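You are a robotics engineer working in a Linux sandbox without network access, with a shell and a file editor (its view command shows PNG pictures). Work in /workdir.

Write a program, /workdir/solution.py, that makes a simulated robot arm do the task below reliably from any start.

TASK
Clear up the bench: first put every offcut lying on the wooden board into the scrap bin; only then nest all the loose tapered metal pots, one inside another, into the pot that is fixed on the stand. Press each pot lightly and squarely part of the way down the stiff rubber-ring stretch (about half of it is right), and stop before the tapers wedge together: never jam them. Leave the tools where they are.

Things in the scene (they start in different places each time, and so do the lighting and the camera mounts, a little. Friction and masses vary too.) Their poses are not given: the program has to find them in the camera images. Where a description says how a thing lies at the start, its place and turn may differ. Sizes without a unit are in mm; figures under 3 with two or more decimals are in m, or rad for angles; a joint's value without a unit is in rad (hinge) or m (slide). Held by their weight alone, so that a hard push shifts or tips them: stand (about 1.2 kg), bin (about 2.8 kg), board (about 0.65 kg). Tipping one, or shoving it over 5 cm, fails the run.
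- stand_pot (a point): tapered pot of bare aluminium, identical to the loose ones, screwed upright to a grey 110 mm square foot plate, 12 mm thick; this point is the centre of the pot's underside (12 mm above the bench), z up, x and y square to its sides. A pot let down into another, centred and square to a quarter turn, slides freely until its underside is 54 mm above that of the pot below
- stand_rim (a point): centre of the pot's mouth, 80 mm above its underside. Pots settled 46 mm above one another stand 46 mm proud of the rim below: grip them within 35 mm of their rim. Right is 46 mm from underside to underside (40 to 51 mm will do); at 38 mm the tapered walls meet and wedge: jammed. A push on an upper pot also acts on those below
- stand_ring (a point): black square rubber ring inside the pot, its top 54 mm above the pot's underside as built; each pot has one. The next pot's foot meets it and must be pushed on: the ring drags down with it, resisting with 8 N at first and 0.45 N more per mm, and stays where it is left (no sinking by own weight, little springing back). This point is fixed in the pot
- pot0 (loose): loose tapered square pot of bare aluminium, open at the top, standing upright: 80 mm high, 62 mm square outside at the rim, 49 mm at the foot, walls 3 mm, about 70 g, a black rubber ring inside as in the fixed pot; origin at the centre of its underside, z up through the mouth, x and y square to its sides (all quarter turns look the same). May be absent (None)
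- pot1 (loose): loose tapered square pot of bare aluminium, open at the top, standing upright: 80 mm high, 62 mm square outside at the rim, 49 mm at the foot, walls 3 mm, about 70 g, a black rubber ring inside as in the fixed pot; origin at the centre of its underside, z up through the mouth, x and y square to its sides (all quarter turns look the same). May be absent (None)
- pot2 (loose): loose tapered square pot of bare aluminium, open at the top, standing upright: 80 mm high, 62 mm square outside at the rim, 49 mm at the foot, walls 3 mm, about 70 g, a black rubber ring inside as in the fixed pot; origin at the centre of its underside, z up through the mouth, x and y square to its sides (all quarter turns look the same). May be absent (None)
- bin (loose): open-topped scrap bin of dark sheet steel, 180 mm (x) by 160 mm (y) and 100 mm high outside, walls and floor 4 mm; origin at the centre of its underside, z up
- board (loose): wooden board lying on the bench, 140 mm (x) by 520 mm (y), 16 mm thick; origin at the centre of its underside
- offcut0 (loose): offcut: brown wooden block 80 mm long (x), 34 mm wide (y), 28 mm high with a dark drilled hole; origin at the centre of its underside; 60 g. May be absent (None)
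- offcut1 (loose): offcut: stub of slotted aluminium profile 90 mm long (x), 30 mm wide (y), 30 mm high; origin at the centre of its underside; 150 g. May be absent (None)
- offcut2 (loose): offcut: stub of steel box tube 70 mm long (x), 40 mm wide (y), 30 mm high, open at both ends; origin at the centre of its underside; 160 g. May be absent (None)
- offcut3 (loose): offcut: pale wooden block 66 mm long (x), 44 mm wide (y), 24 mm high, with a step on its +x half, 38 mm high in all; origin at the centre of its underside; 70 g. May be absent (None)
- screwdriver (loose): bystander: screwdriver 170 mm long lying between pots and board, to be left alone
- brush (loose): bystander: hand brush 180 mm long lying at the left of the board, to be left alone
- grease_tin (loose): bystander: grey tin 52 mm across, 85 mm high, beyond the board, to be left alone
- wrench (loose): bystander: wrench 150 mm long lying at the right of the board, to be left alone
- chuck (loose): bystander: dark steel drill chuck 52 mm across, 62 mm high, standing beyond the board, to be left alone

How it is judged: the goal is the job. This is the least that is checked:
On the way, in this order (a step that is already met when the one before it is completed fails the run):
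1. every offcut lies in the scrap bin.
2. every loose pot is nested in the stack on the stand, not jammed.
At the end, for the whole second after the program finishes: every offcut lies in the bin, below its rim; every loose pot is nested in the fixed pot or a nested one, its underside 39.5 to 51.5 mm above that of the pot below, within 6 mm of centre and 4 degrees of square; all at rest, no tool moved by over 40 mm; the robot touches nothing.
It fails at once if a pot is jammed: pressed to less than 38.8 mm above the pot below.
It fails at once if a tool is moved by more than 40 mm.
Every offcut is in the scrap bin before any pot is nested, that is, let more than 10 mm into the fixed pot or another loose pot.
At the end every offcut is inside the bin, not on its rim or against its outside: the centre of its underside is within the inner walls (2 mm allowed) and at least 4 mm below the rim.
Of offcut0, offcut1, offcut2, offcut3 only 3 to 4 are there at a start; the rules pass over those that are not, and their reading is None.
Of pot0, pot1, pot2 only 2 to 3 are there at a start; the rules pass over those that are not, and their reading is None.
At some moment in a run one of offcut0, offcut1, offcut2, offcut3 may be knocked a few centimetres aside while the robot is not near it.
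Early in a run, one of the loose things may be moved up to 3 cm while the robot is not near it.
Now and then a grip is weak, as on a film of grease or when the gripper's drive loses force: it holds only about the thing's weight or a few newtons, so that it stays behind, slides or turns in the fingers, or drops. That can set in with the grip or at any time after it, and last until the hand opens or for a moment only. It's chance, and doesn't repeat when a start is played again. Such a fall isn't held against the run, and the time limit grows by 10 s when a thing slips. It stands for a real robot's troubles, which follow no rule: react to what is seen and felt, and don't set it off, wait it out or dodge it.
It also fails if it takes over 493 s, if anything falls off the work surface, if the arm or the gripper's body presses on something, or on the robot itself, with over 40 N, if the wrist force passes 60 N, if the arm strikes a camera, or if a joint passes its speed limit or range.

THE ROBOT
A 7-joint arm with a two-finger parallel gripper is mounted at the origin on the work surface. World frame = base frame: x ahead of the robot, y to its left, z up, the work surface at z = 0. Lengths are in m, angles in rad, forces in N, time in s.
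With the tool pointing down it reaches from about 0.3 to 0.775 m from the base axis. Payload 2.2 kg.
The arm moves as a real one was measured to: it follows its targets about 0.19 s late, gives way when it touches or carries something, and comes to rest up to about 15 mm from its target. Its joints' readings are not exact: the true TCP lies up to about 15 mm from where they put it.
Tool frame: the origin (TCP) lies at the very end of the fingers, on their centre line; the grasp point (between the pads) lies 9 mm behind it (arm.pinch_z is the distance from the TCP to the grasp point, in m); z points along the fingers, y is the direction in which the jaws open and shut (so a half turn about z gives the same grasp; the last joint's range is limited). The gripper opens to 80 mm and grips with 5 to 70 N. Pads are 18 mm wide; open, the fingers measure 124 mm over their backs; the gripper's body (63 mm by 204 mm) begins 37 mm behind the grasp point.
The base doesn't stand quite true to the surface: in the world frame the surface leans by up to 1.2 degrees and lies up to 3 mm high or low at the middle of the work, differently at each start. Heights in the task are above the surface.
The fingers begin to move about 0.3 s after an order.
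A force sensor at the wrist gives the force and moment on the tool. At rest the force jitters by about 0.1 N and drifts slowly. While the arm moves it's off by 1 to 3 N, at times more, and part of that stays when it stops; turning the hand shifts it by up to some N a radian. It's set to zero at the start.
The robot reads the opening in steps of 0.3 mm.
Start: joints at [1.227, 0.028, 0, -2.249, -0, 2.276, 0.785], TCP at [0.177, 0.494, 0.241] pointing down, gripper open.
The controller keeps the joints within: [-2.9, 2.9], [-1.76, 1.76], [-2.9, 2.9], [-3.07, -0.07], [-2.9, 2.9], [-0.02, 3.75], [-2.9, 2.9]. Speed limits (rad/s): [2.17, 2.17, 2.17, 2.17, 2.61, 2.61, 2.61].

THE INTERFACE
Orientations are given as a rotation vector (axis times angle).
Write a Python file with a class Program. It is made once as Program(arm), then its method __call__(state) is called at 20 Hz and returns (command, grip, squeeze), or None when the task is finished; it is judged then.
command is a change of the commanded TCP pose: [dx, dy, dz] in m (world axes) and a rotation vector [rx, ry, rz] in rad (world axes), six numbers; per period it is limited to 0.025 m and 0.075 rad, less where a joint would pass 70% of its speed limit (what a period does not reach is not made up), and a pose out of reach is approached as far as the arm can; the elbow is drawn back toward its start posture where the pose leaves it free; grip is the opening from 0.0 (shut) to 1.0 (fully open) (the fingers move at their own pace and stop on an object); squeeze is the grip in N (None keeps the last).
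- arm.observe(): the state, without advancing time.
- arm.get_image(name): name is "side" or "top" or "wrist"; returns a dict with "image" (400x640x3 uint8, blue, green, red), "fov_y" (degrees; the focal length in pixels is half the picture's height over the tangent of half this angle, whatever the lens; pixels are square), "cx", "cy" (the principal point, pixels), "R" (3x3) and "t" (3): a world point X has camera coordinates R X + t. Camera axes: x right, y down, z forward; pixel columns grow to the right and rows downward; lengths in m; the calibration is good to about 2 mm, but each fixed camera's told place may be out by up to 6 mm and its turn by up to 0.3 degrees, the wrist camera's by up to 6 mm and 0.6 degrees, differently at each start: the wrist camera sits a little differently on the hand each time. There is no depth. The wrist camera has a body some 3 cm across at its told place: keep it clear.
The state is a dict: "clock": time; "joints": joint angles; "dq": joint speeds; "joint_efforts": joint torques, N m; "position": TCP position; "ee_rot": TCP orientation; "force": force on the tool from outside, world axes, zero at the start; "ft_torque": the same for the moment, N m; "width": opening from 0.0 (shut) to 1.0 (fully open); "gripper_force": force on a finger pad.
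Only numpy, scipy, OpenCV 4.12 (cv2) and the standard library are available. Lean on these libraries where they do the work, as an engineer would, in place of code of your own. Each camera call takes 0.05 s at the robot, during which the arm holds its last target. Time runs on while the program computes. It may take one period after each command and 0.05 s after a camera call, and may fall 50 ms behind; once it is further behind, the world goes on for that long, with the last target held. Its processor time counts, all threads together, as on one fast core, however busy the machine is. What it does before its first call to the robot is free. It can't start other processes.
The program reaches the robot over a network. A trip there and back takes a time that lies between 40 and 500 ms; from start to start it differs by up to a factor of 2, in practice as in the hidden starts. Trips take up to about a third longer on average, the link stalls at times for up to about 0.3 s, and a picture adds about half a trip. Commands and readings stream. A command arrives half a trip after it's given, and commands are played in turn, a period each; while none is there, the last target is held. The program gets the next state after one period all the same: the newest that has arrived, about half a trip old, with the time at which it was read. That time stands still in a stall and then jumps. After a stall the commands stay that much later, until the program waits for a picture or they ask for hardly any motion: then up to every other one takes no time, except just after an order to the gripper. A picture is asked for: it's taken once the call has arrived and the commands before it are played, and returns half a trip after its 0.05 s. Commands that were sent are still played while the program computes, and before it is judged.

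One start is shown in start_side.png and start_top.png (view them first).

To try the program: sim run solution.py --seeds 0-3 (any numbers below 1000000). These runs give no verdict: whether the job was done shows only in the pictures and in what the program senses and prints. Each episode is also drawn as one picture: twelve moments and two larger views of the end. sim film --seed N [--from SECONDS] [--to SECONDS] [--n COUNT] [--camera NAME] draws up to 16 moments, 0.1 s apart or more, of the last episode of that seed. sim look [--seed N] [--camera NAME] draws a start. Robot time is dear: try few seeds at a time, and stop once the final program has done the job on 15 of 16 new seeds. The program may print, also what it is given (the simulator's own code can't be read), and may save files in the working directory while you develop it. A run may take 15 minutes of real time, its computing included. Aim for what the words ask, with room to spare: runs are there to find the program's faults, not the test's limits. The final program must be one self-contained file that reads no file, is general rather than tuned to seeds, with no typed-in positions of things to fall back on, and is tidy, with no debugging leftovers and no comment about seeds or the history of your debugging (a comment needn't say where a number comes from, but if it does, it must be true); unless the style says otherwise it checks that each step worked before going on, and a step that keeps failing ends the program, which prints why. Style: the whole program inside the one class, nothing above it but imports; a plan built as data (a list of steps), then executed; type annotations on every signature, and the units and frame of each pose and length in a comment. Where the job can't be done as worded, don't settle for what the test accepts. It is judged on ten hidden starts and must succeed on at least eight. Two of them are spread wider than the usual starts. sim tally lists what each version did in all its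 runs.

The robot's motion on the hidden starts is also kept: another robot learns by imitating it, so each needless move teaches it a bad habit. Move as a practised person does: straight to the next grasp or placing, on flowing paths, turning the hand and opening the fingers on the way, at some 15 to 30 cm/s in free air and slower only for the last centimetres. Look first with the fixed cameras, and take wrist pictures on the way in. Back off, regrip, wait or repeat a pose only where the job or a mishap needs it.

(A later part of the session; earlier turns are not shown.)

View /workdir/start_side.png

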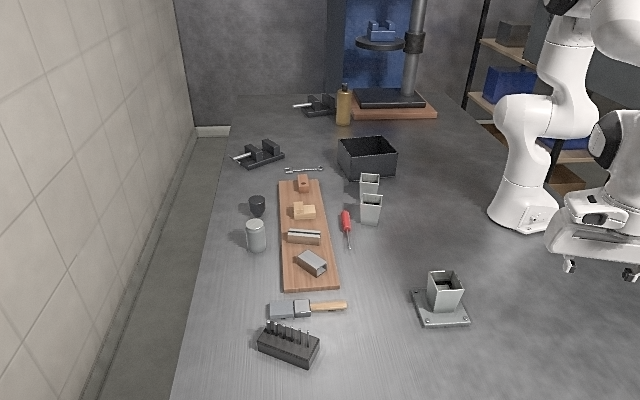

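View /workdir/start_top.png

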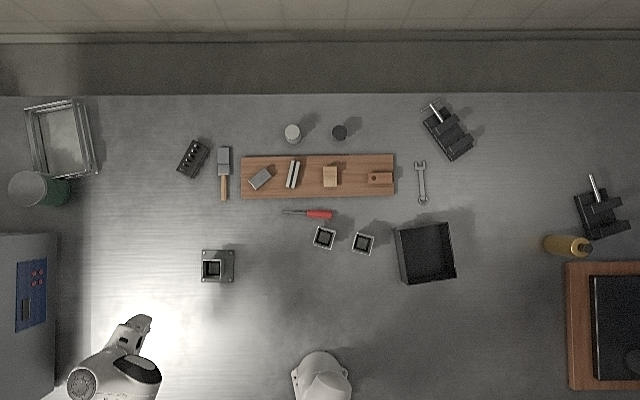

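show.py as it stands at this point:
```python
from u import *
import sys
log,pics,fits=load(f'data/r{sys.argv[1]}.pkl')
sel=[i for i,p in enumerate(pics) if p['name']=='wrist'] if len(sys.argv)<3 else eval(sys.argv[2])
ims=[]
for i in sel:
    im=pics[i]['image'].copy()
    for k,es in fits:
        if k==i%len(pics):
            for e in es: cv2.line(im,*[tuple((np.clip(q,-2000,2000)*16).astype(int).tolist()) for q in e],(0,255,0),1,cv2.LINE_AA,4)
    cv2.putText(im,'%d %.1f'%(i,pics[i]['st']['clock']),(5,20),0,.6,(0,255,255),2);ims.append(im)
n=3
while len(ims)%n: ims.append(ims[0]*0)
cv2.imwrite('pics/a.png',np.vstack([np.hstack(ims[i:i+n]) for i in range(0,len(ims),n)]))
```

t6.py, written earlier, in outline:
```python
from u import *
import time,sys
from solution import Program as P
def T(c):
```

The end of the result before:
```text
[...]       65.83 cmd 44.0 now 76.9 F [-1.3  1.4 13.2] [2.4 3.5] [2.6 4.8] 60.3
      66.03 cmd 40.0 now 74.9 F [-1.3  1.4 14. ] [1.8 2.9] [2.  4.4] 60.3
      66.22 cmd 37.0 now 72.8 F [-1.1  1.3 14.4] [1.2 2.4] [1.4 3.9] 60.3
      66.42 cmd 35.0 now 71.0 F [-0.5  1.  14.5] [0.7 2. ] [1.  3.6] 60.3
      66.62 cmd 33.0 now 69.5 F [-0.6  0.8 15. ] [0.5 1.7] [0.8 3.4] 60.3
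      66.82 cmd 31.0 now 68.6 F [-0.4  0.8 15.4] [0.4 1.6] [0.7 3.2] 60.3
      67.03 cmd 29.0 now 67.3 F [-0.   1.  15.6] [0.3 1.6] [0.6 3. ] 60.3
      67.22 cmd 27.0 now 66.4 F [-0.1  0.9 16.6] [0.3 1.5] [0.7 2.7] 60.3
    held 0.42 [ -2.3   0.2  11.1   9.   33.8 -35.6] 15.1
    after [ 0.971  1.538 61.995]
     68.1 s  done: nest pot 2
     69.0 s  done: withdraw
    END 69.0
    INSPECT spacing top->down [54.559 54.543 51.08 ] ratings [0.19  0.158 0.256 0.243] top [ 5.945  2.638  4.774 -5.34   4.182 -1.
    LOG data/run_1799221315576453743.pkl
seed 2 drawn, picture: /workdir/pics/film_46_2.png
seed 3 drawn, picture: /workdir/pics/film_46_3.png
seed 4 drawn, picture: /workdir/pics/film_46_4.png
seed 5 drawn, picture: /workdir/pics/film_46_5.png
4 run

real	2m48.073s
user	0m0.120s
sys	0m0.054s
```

```bash
cd /workdir; python3 show.py 2; cp pics/a.png pics/b.png; python3 show.py 3; cp pics/a.png pics/c.png;  python3 show.py 5
```

View /workdir/pics/b.png

View /workdir/pics/c.png

View /workdir/pics/a.png

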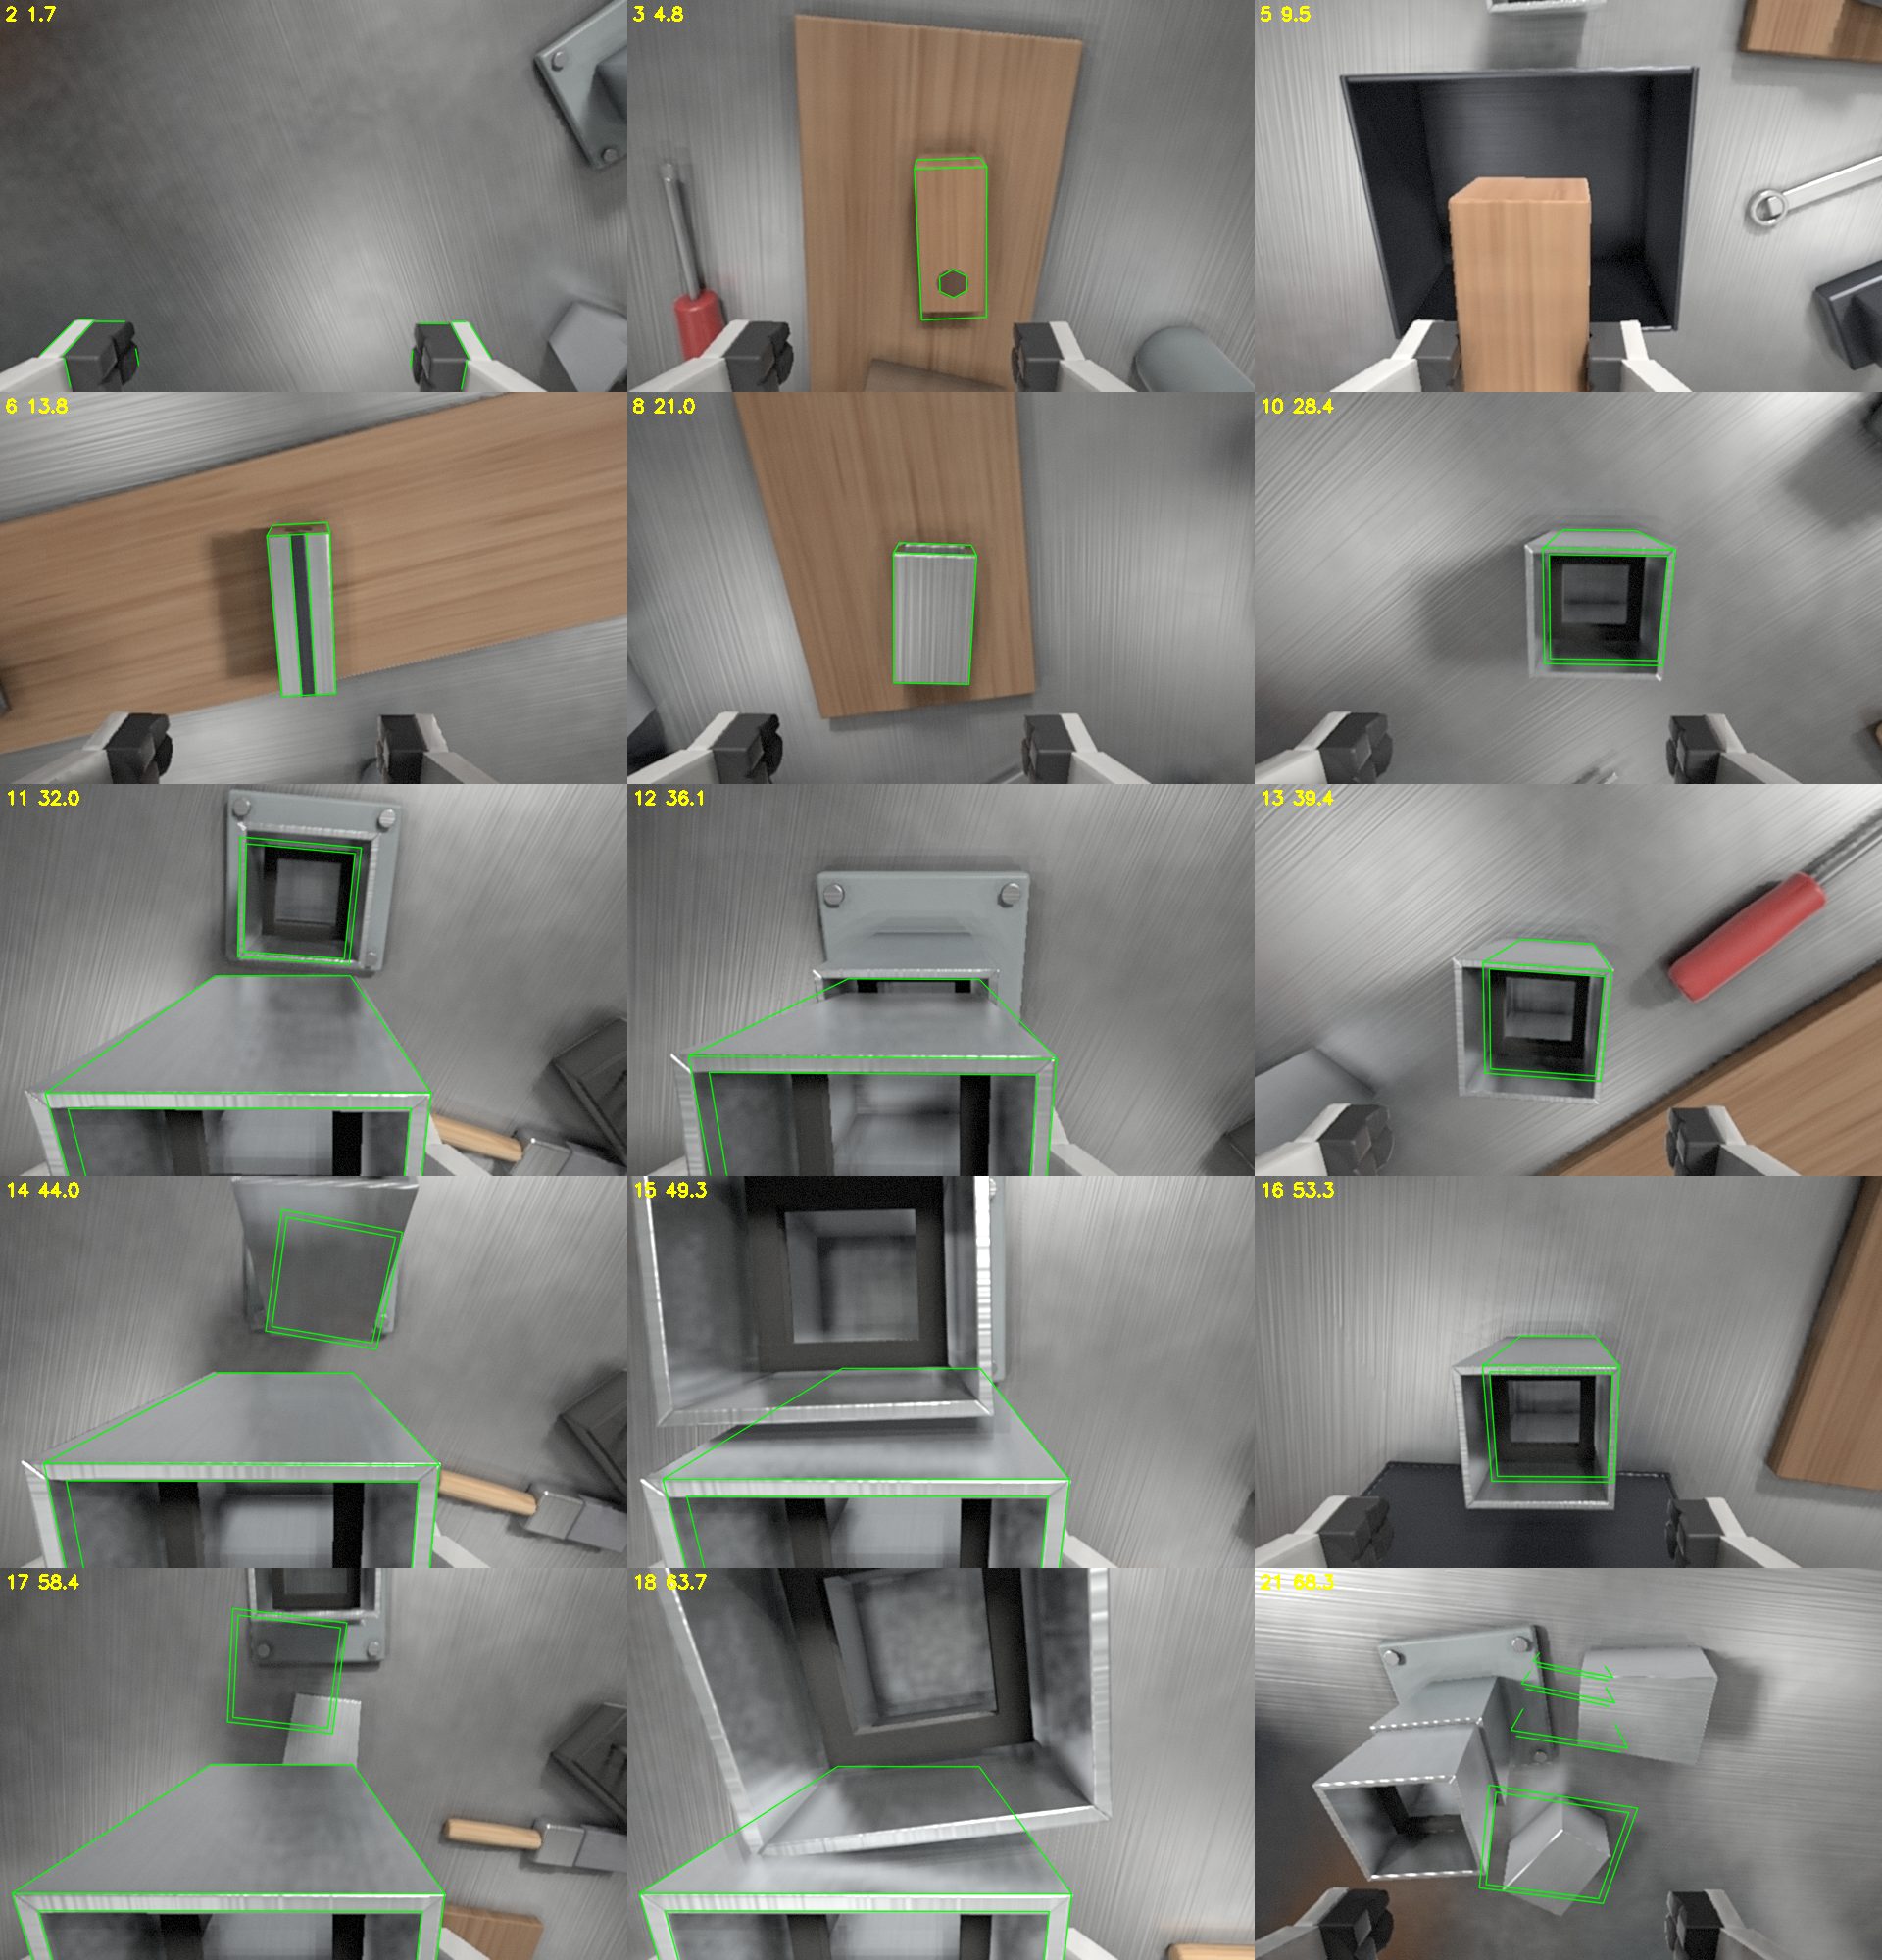

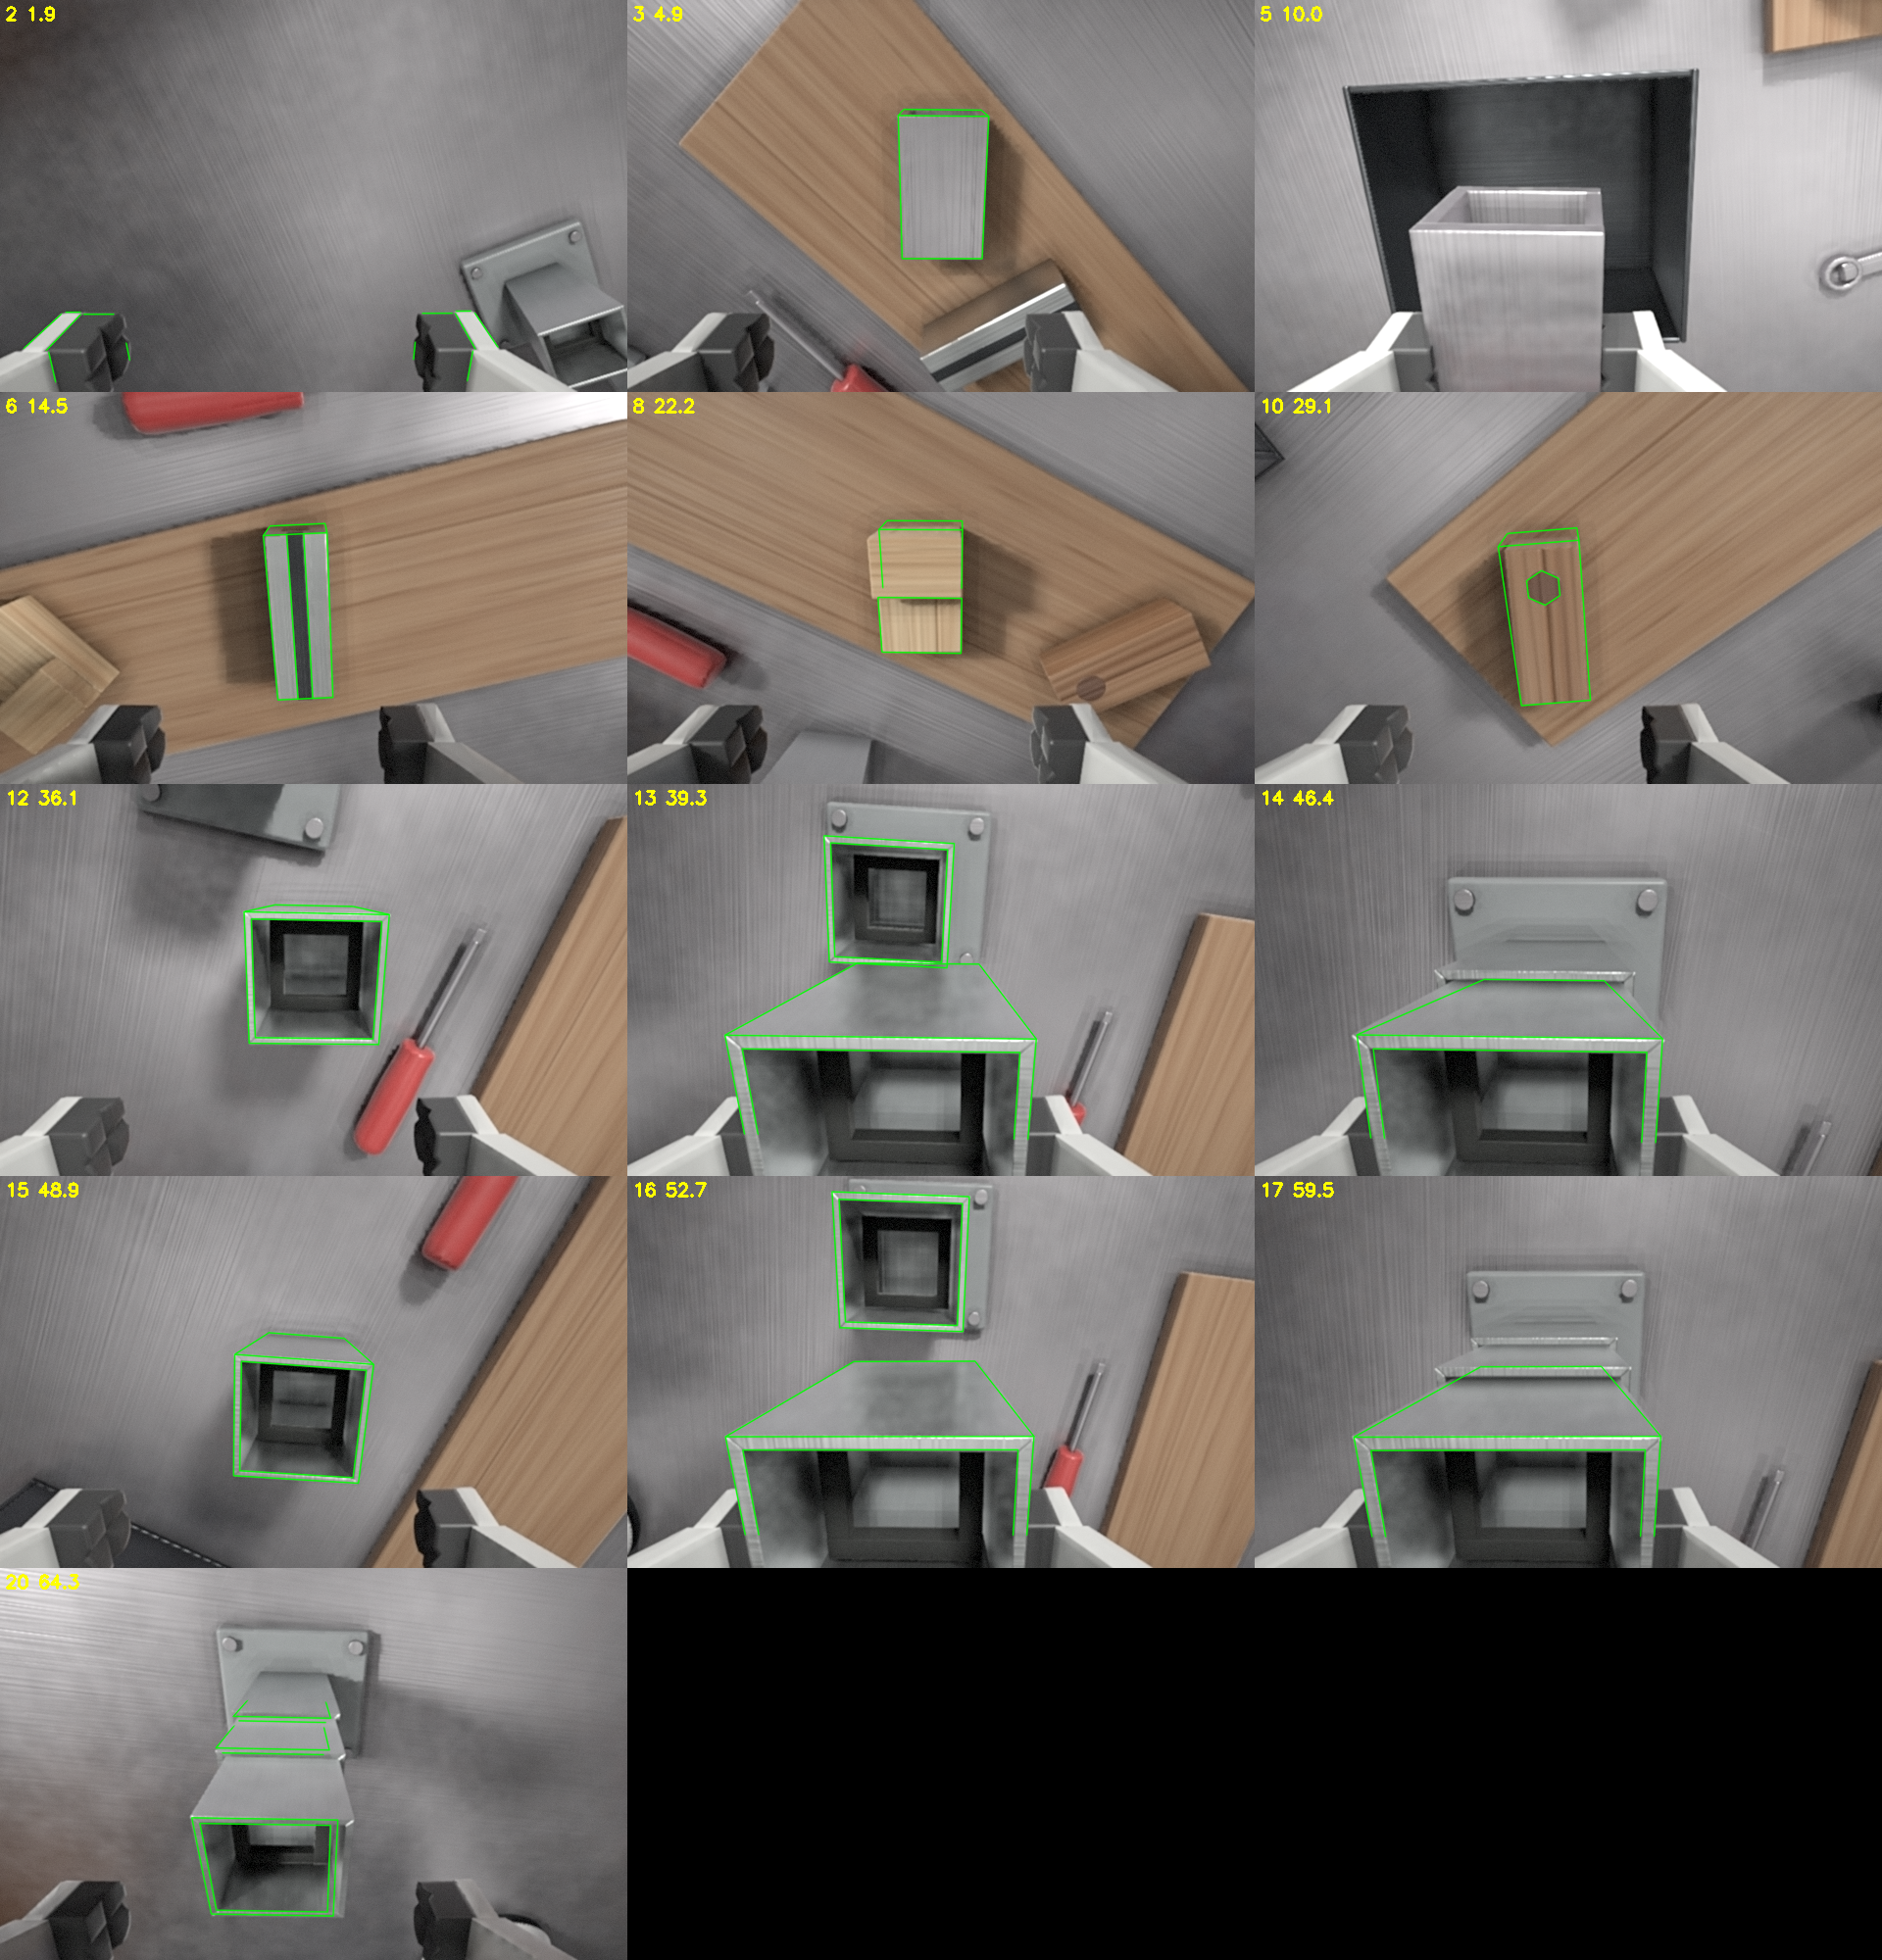

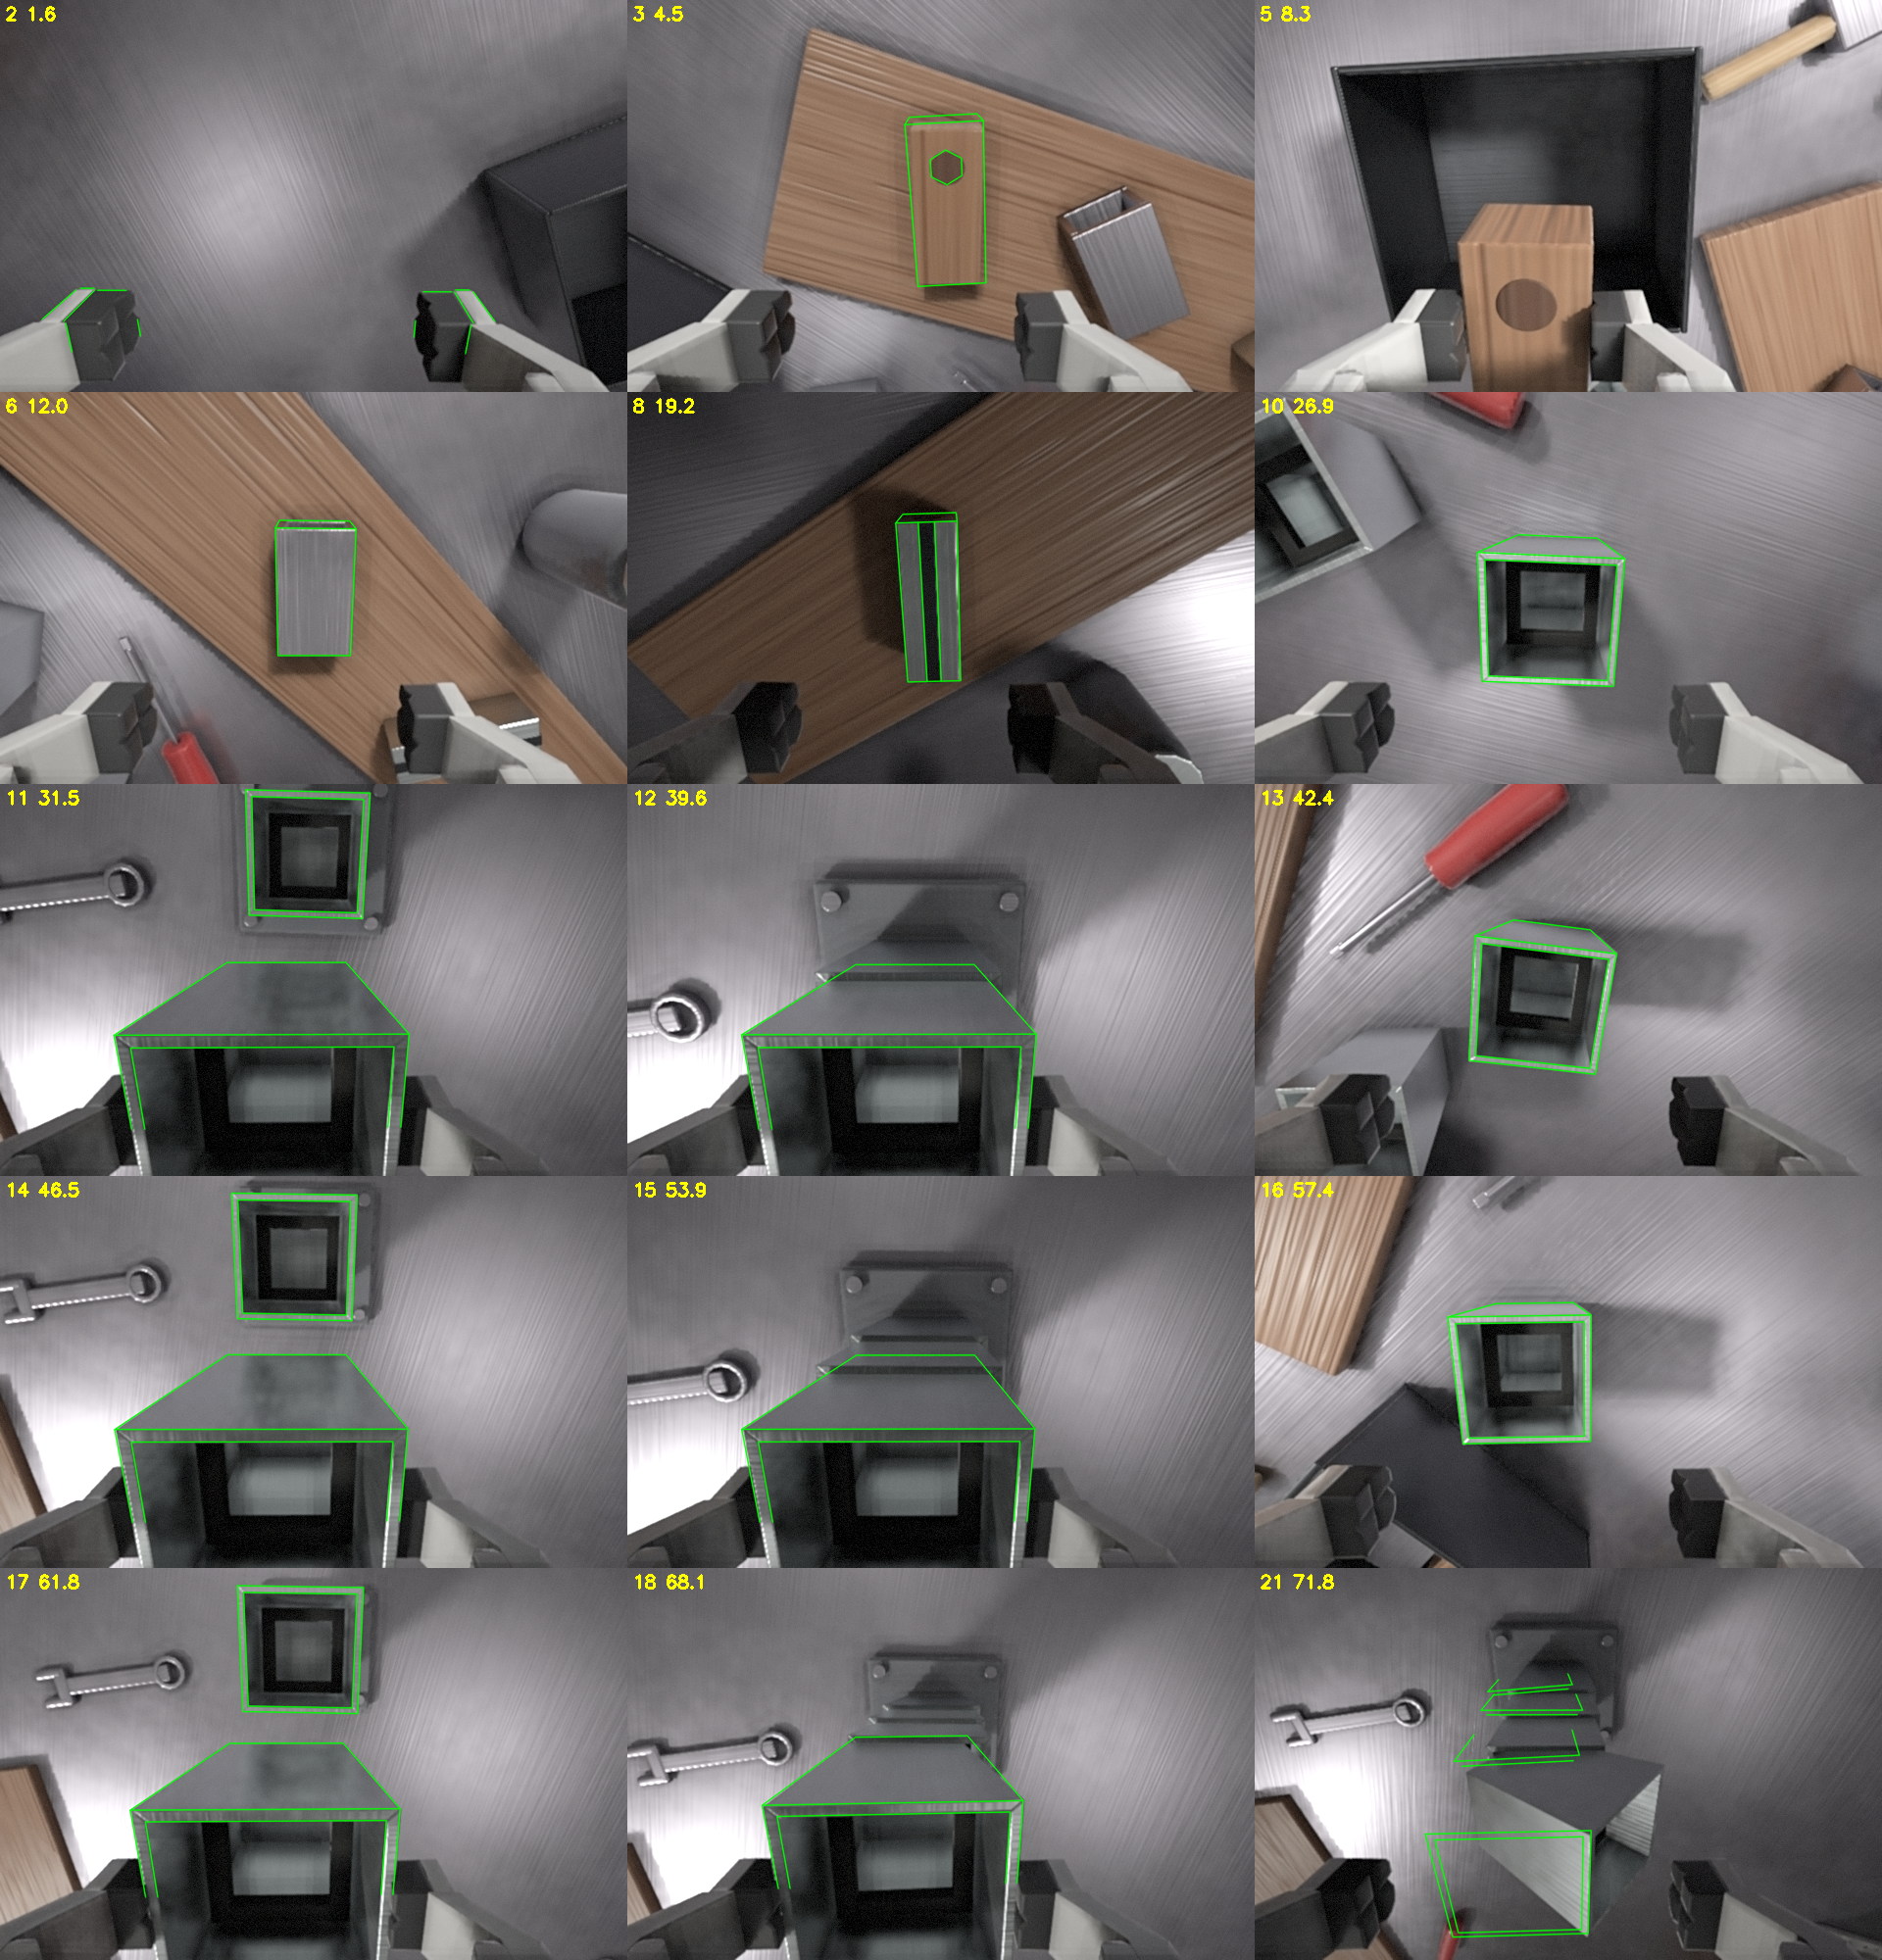

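```bash
cd /workdir; cat > t7.py <<'E'
from t6 import *
def wview(run,i):
    log,pics,fits=load(f'data/r{run}.pkl')
    c=pics[2];s=c['st'];H=np.eye(4);H[:3,:3]=Rot.from_rotvec(s['ee_rot']).as_matrix()*[1,-1,-1];H[:3,3]=s['position']
    told=T(c)@H;v=P.View(c,told)
    r,q=p.seek(p.rater(v,p.fingers),np.zeros(6),(.007,.007,.008),(.001,.001,.002),(2.,1.3,.7));q=p.polish(v,p.fingers,q,(.003,.003,.003,.004,.002,1e-4))
    mount=told@p.frame(q);v=P.View(pics[i],mount@np.linalg.inv(told)@T(pics[i]));v.im=pics[i]['image'];v.mount=mount
    return v,p.pose_of(np.linalg.inv(v.to_camera)@mount,0)
def rect(v,pose,z,h=.05):
    g=p.lattice(np.zeros(6),(h,h),(.0002,.0002))[:,:3].reshape(501,501,3)[::-1,::-1]+[0,0,z]
    im=v.sample(v.im,v.project(p.put(pose,g)));im=(255*(im/255)**.7).astype(np.uint8)
    for k in range(0,501,50): im[k,::4]=im[::4,k]=(0,255,0)
    return im
if __name__=='__main__':
  ims=[]
  for run,i,dims in [(1,10,(.08,.034,.028)),(2,3,(.08,.034,.028)),(5,3,(.08,.034,.028)),(3,10,(.08,.034,.028))]:
    v,h=wview(run,i);x,y,z=dims
    sh=p.wire(dims,0,p.outline(p.loop(x/2,y/2,z))+p.walls(p.loop(x/2,y/2,z),p.loop(x/2,y/2,0)))
    r,q=p.seek(p.rater(v,sh),np.r_[h[:2],.022,h[3],0,0],(.02,.02,.008,.1),(.0015,.0015,.004,.03),(1.5,1,.7));print(r,q);ims.append(rect(v,q,z))
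  for run,i in [(1,3),(3,8),(4,8)]:
    v,h=wview(run,i);sh=p.wire(dims,0,p.outline(p.loop(.0165,.022,.024,-.0165))[1:]+p.outline(p.loop(.0165,.022,.038,.0165))[:2]+p.outline(p.loop(.0165,.022,.038,.0165))[3:])
    r,q=max([p.seek(p.rater(v,sh),np.r_[h[:2],.022,h[3]+k,0,0],(.02,.02,.008,.1),(.0015,.0015,.004,.03),(1.5,1,.7)) for k in (0,np.pi)],key=lambda x:x[0]);print(r,q);ims.append(rect(v,q,.038))
  for run,i in [(1,12),(1,13),(3,13),(3,15),(5,10)]:
    v,h=wview(run,i);g=np.r_[h[:2],h[2]-.05,h[3],0,0] if i!=13 else np.r_[p.put(h,np.array([.05,0,-.101])),h[3],0,0]
    r,q=p.seek(p.rater(v,p.mouth),g,(.016,.016,.012,.12),(.001,.001,.004,.03),(1.5,1,.7));q=p.polish(v,p.pot,q,(.01,.01,.01,.1,.01,.01));print(r,q);ims.append(rect(v,q,-.026))
  cv2.imwrite('pics/a.png',np.vstack([np.hstack(ims[i:i+4]) for i in range(0,12,4)]))
E
export OMP_NUM_THREADS=1 OPENBLAS_NUM_THREADS=1; python3 t7.py
```

View /workdir/pics/a.png

```text
0.5511242151260376 [ 0.66 -0.19  0.02  2.4   0.    0.  ]
0.5426243543624878 [0.66 0.14 0.02 1.71 0.   0.  ]
0.4951540529727936 [0.64 0.24 0.02 0.69 0.   0.  ]
0.49191638827323914 [ 0.61 -0.16  0.02  2.55  0.    0.  ]
0.5350018739700317 [0.67 0.17 0.02 0.4  0.   0.  ]
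0.6302546262741089 [ 0.6  -0.04  0.02  0.5   0.    0.  ]
0.6202439069747925 [ 0.67 -0.08  0.03  2.56  0.    0.  ]
0.6763750314712524 [ 0.44 -0.11  0.09  0.58 -0.    0.01]
0.744362473487854 [ 0.39 -0.38  0.1  -1.09 -0.    0.  ]
0.6609470844268799 [ 0.33  0.29  0.09  1.68 -0.   -0.  ]
0.28828713297843933 [ 0.43 -0.02  0.11  1.93  0.   -0.  ]
0.7244267463684082 [ 0.43 -0.06  0.08  0.28 -0.   -0.02]
```

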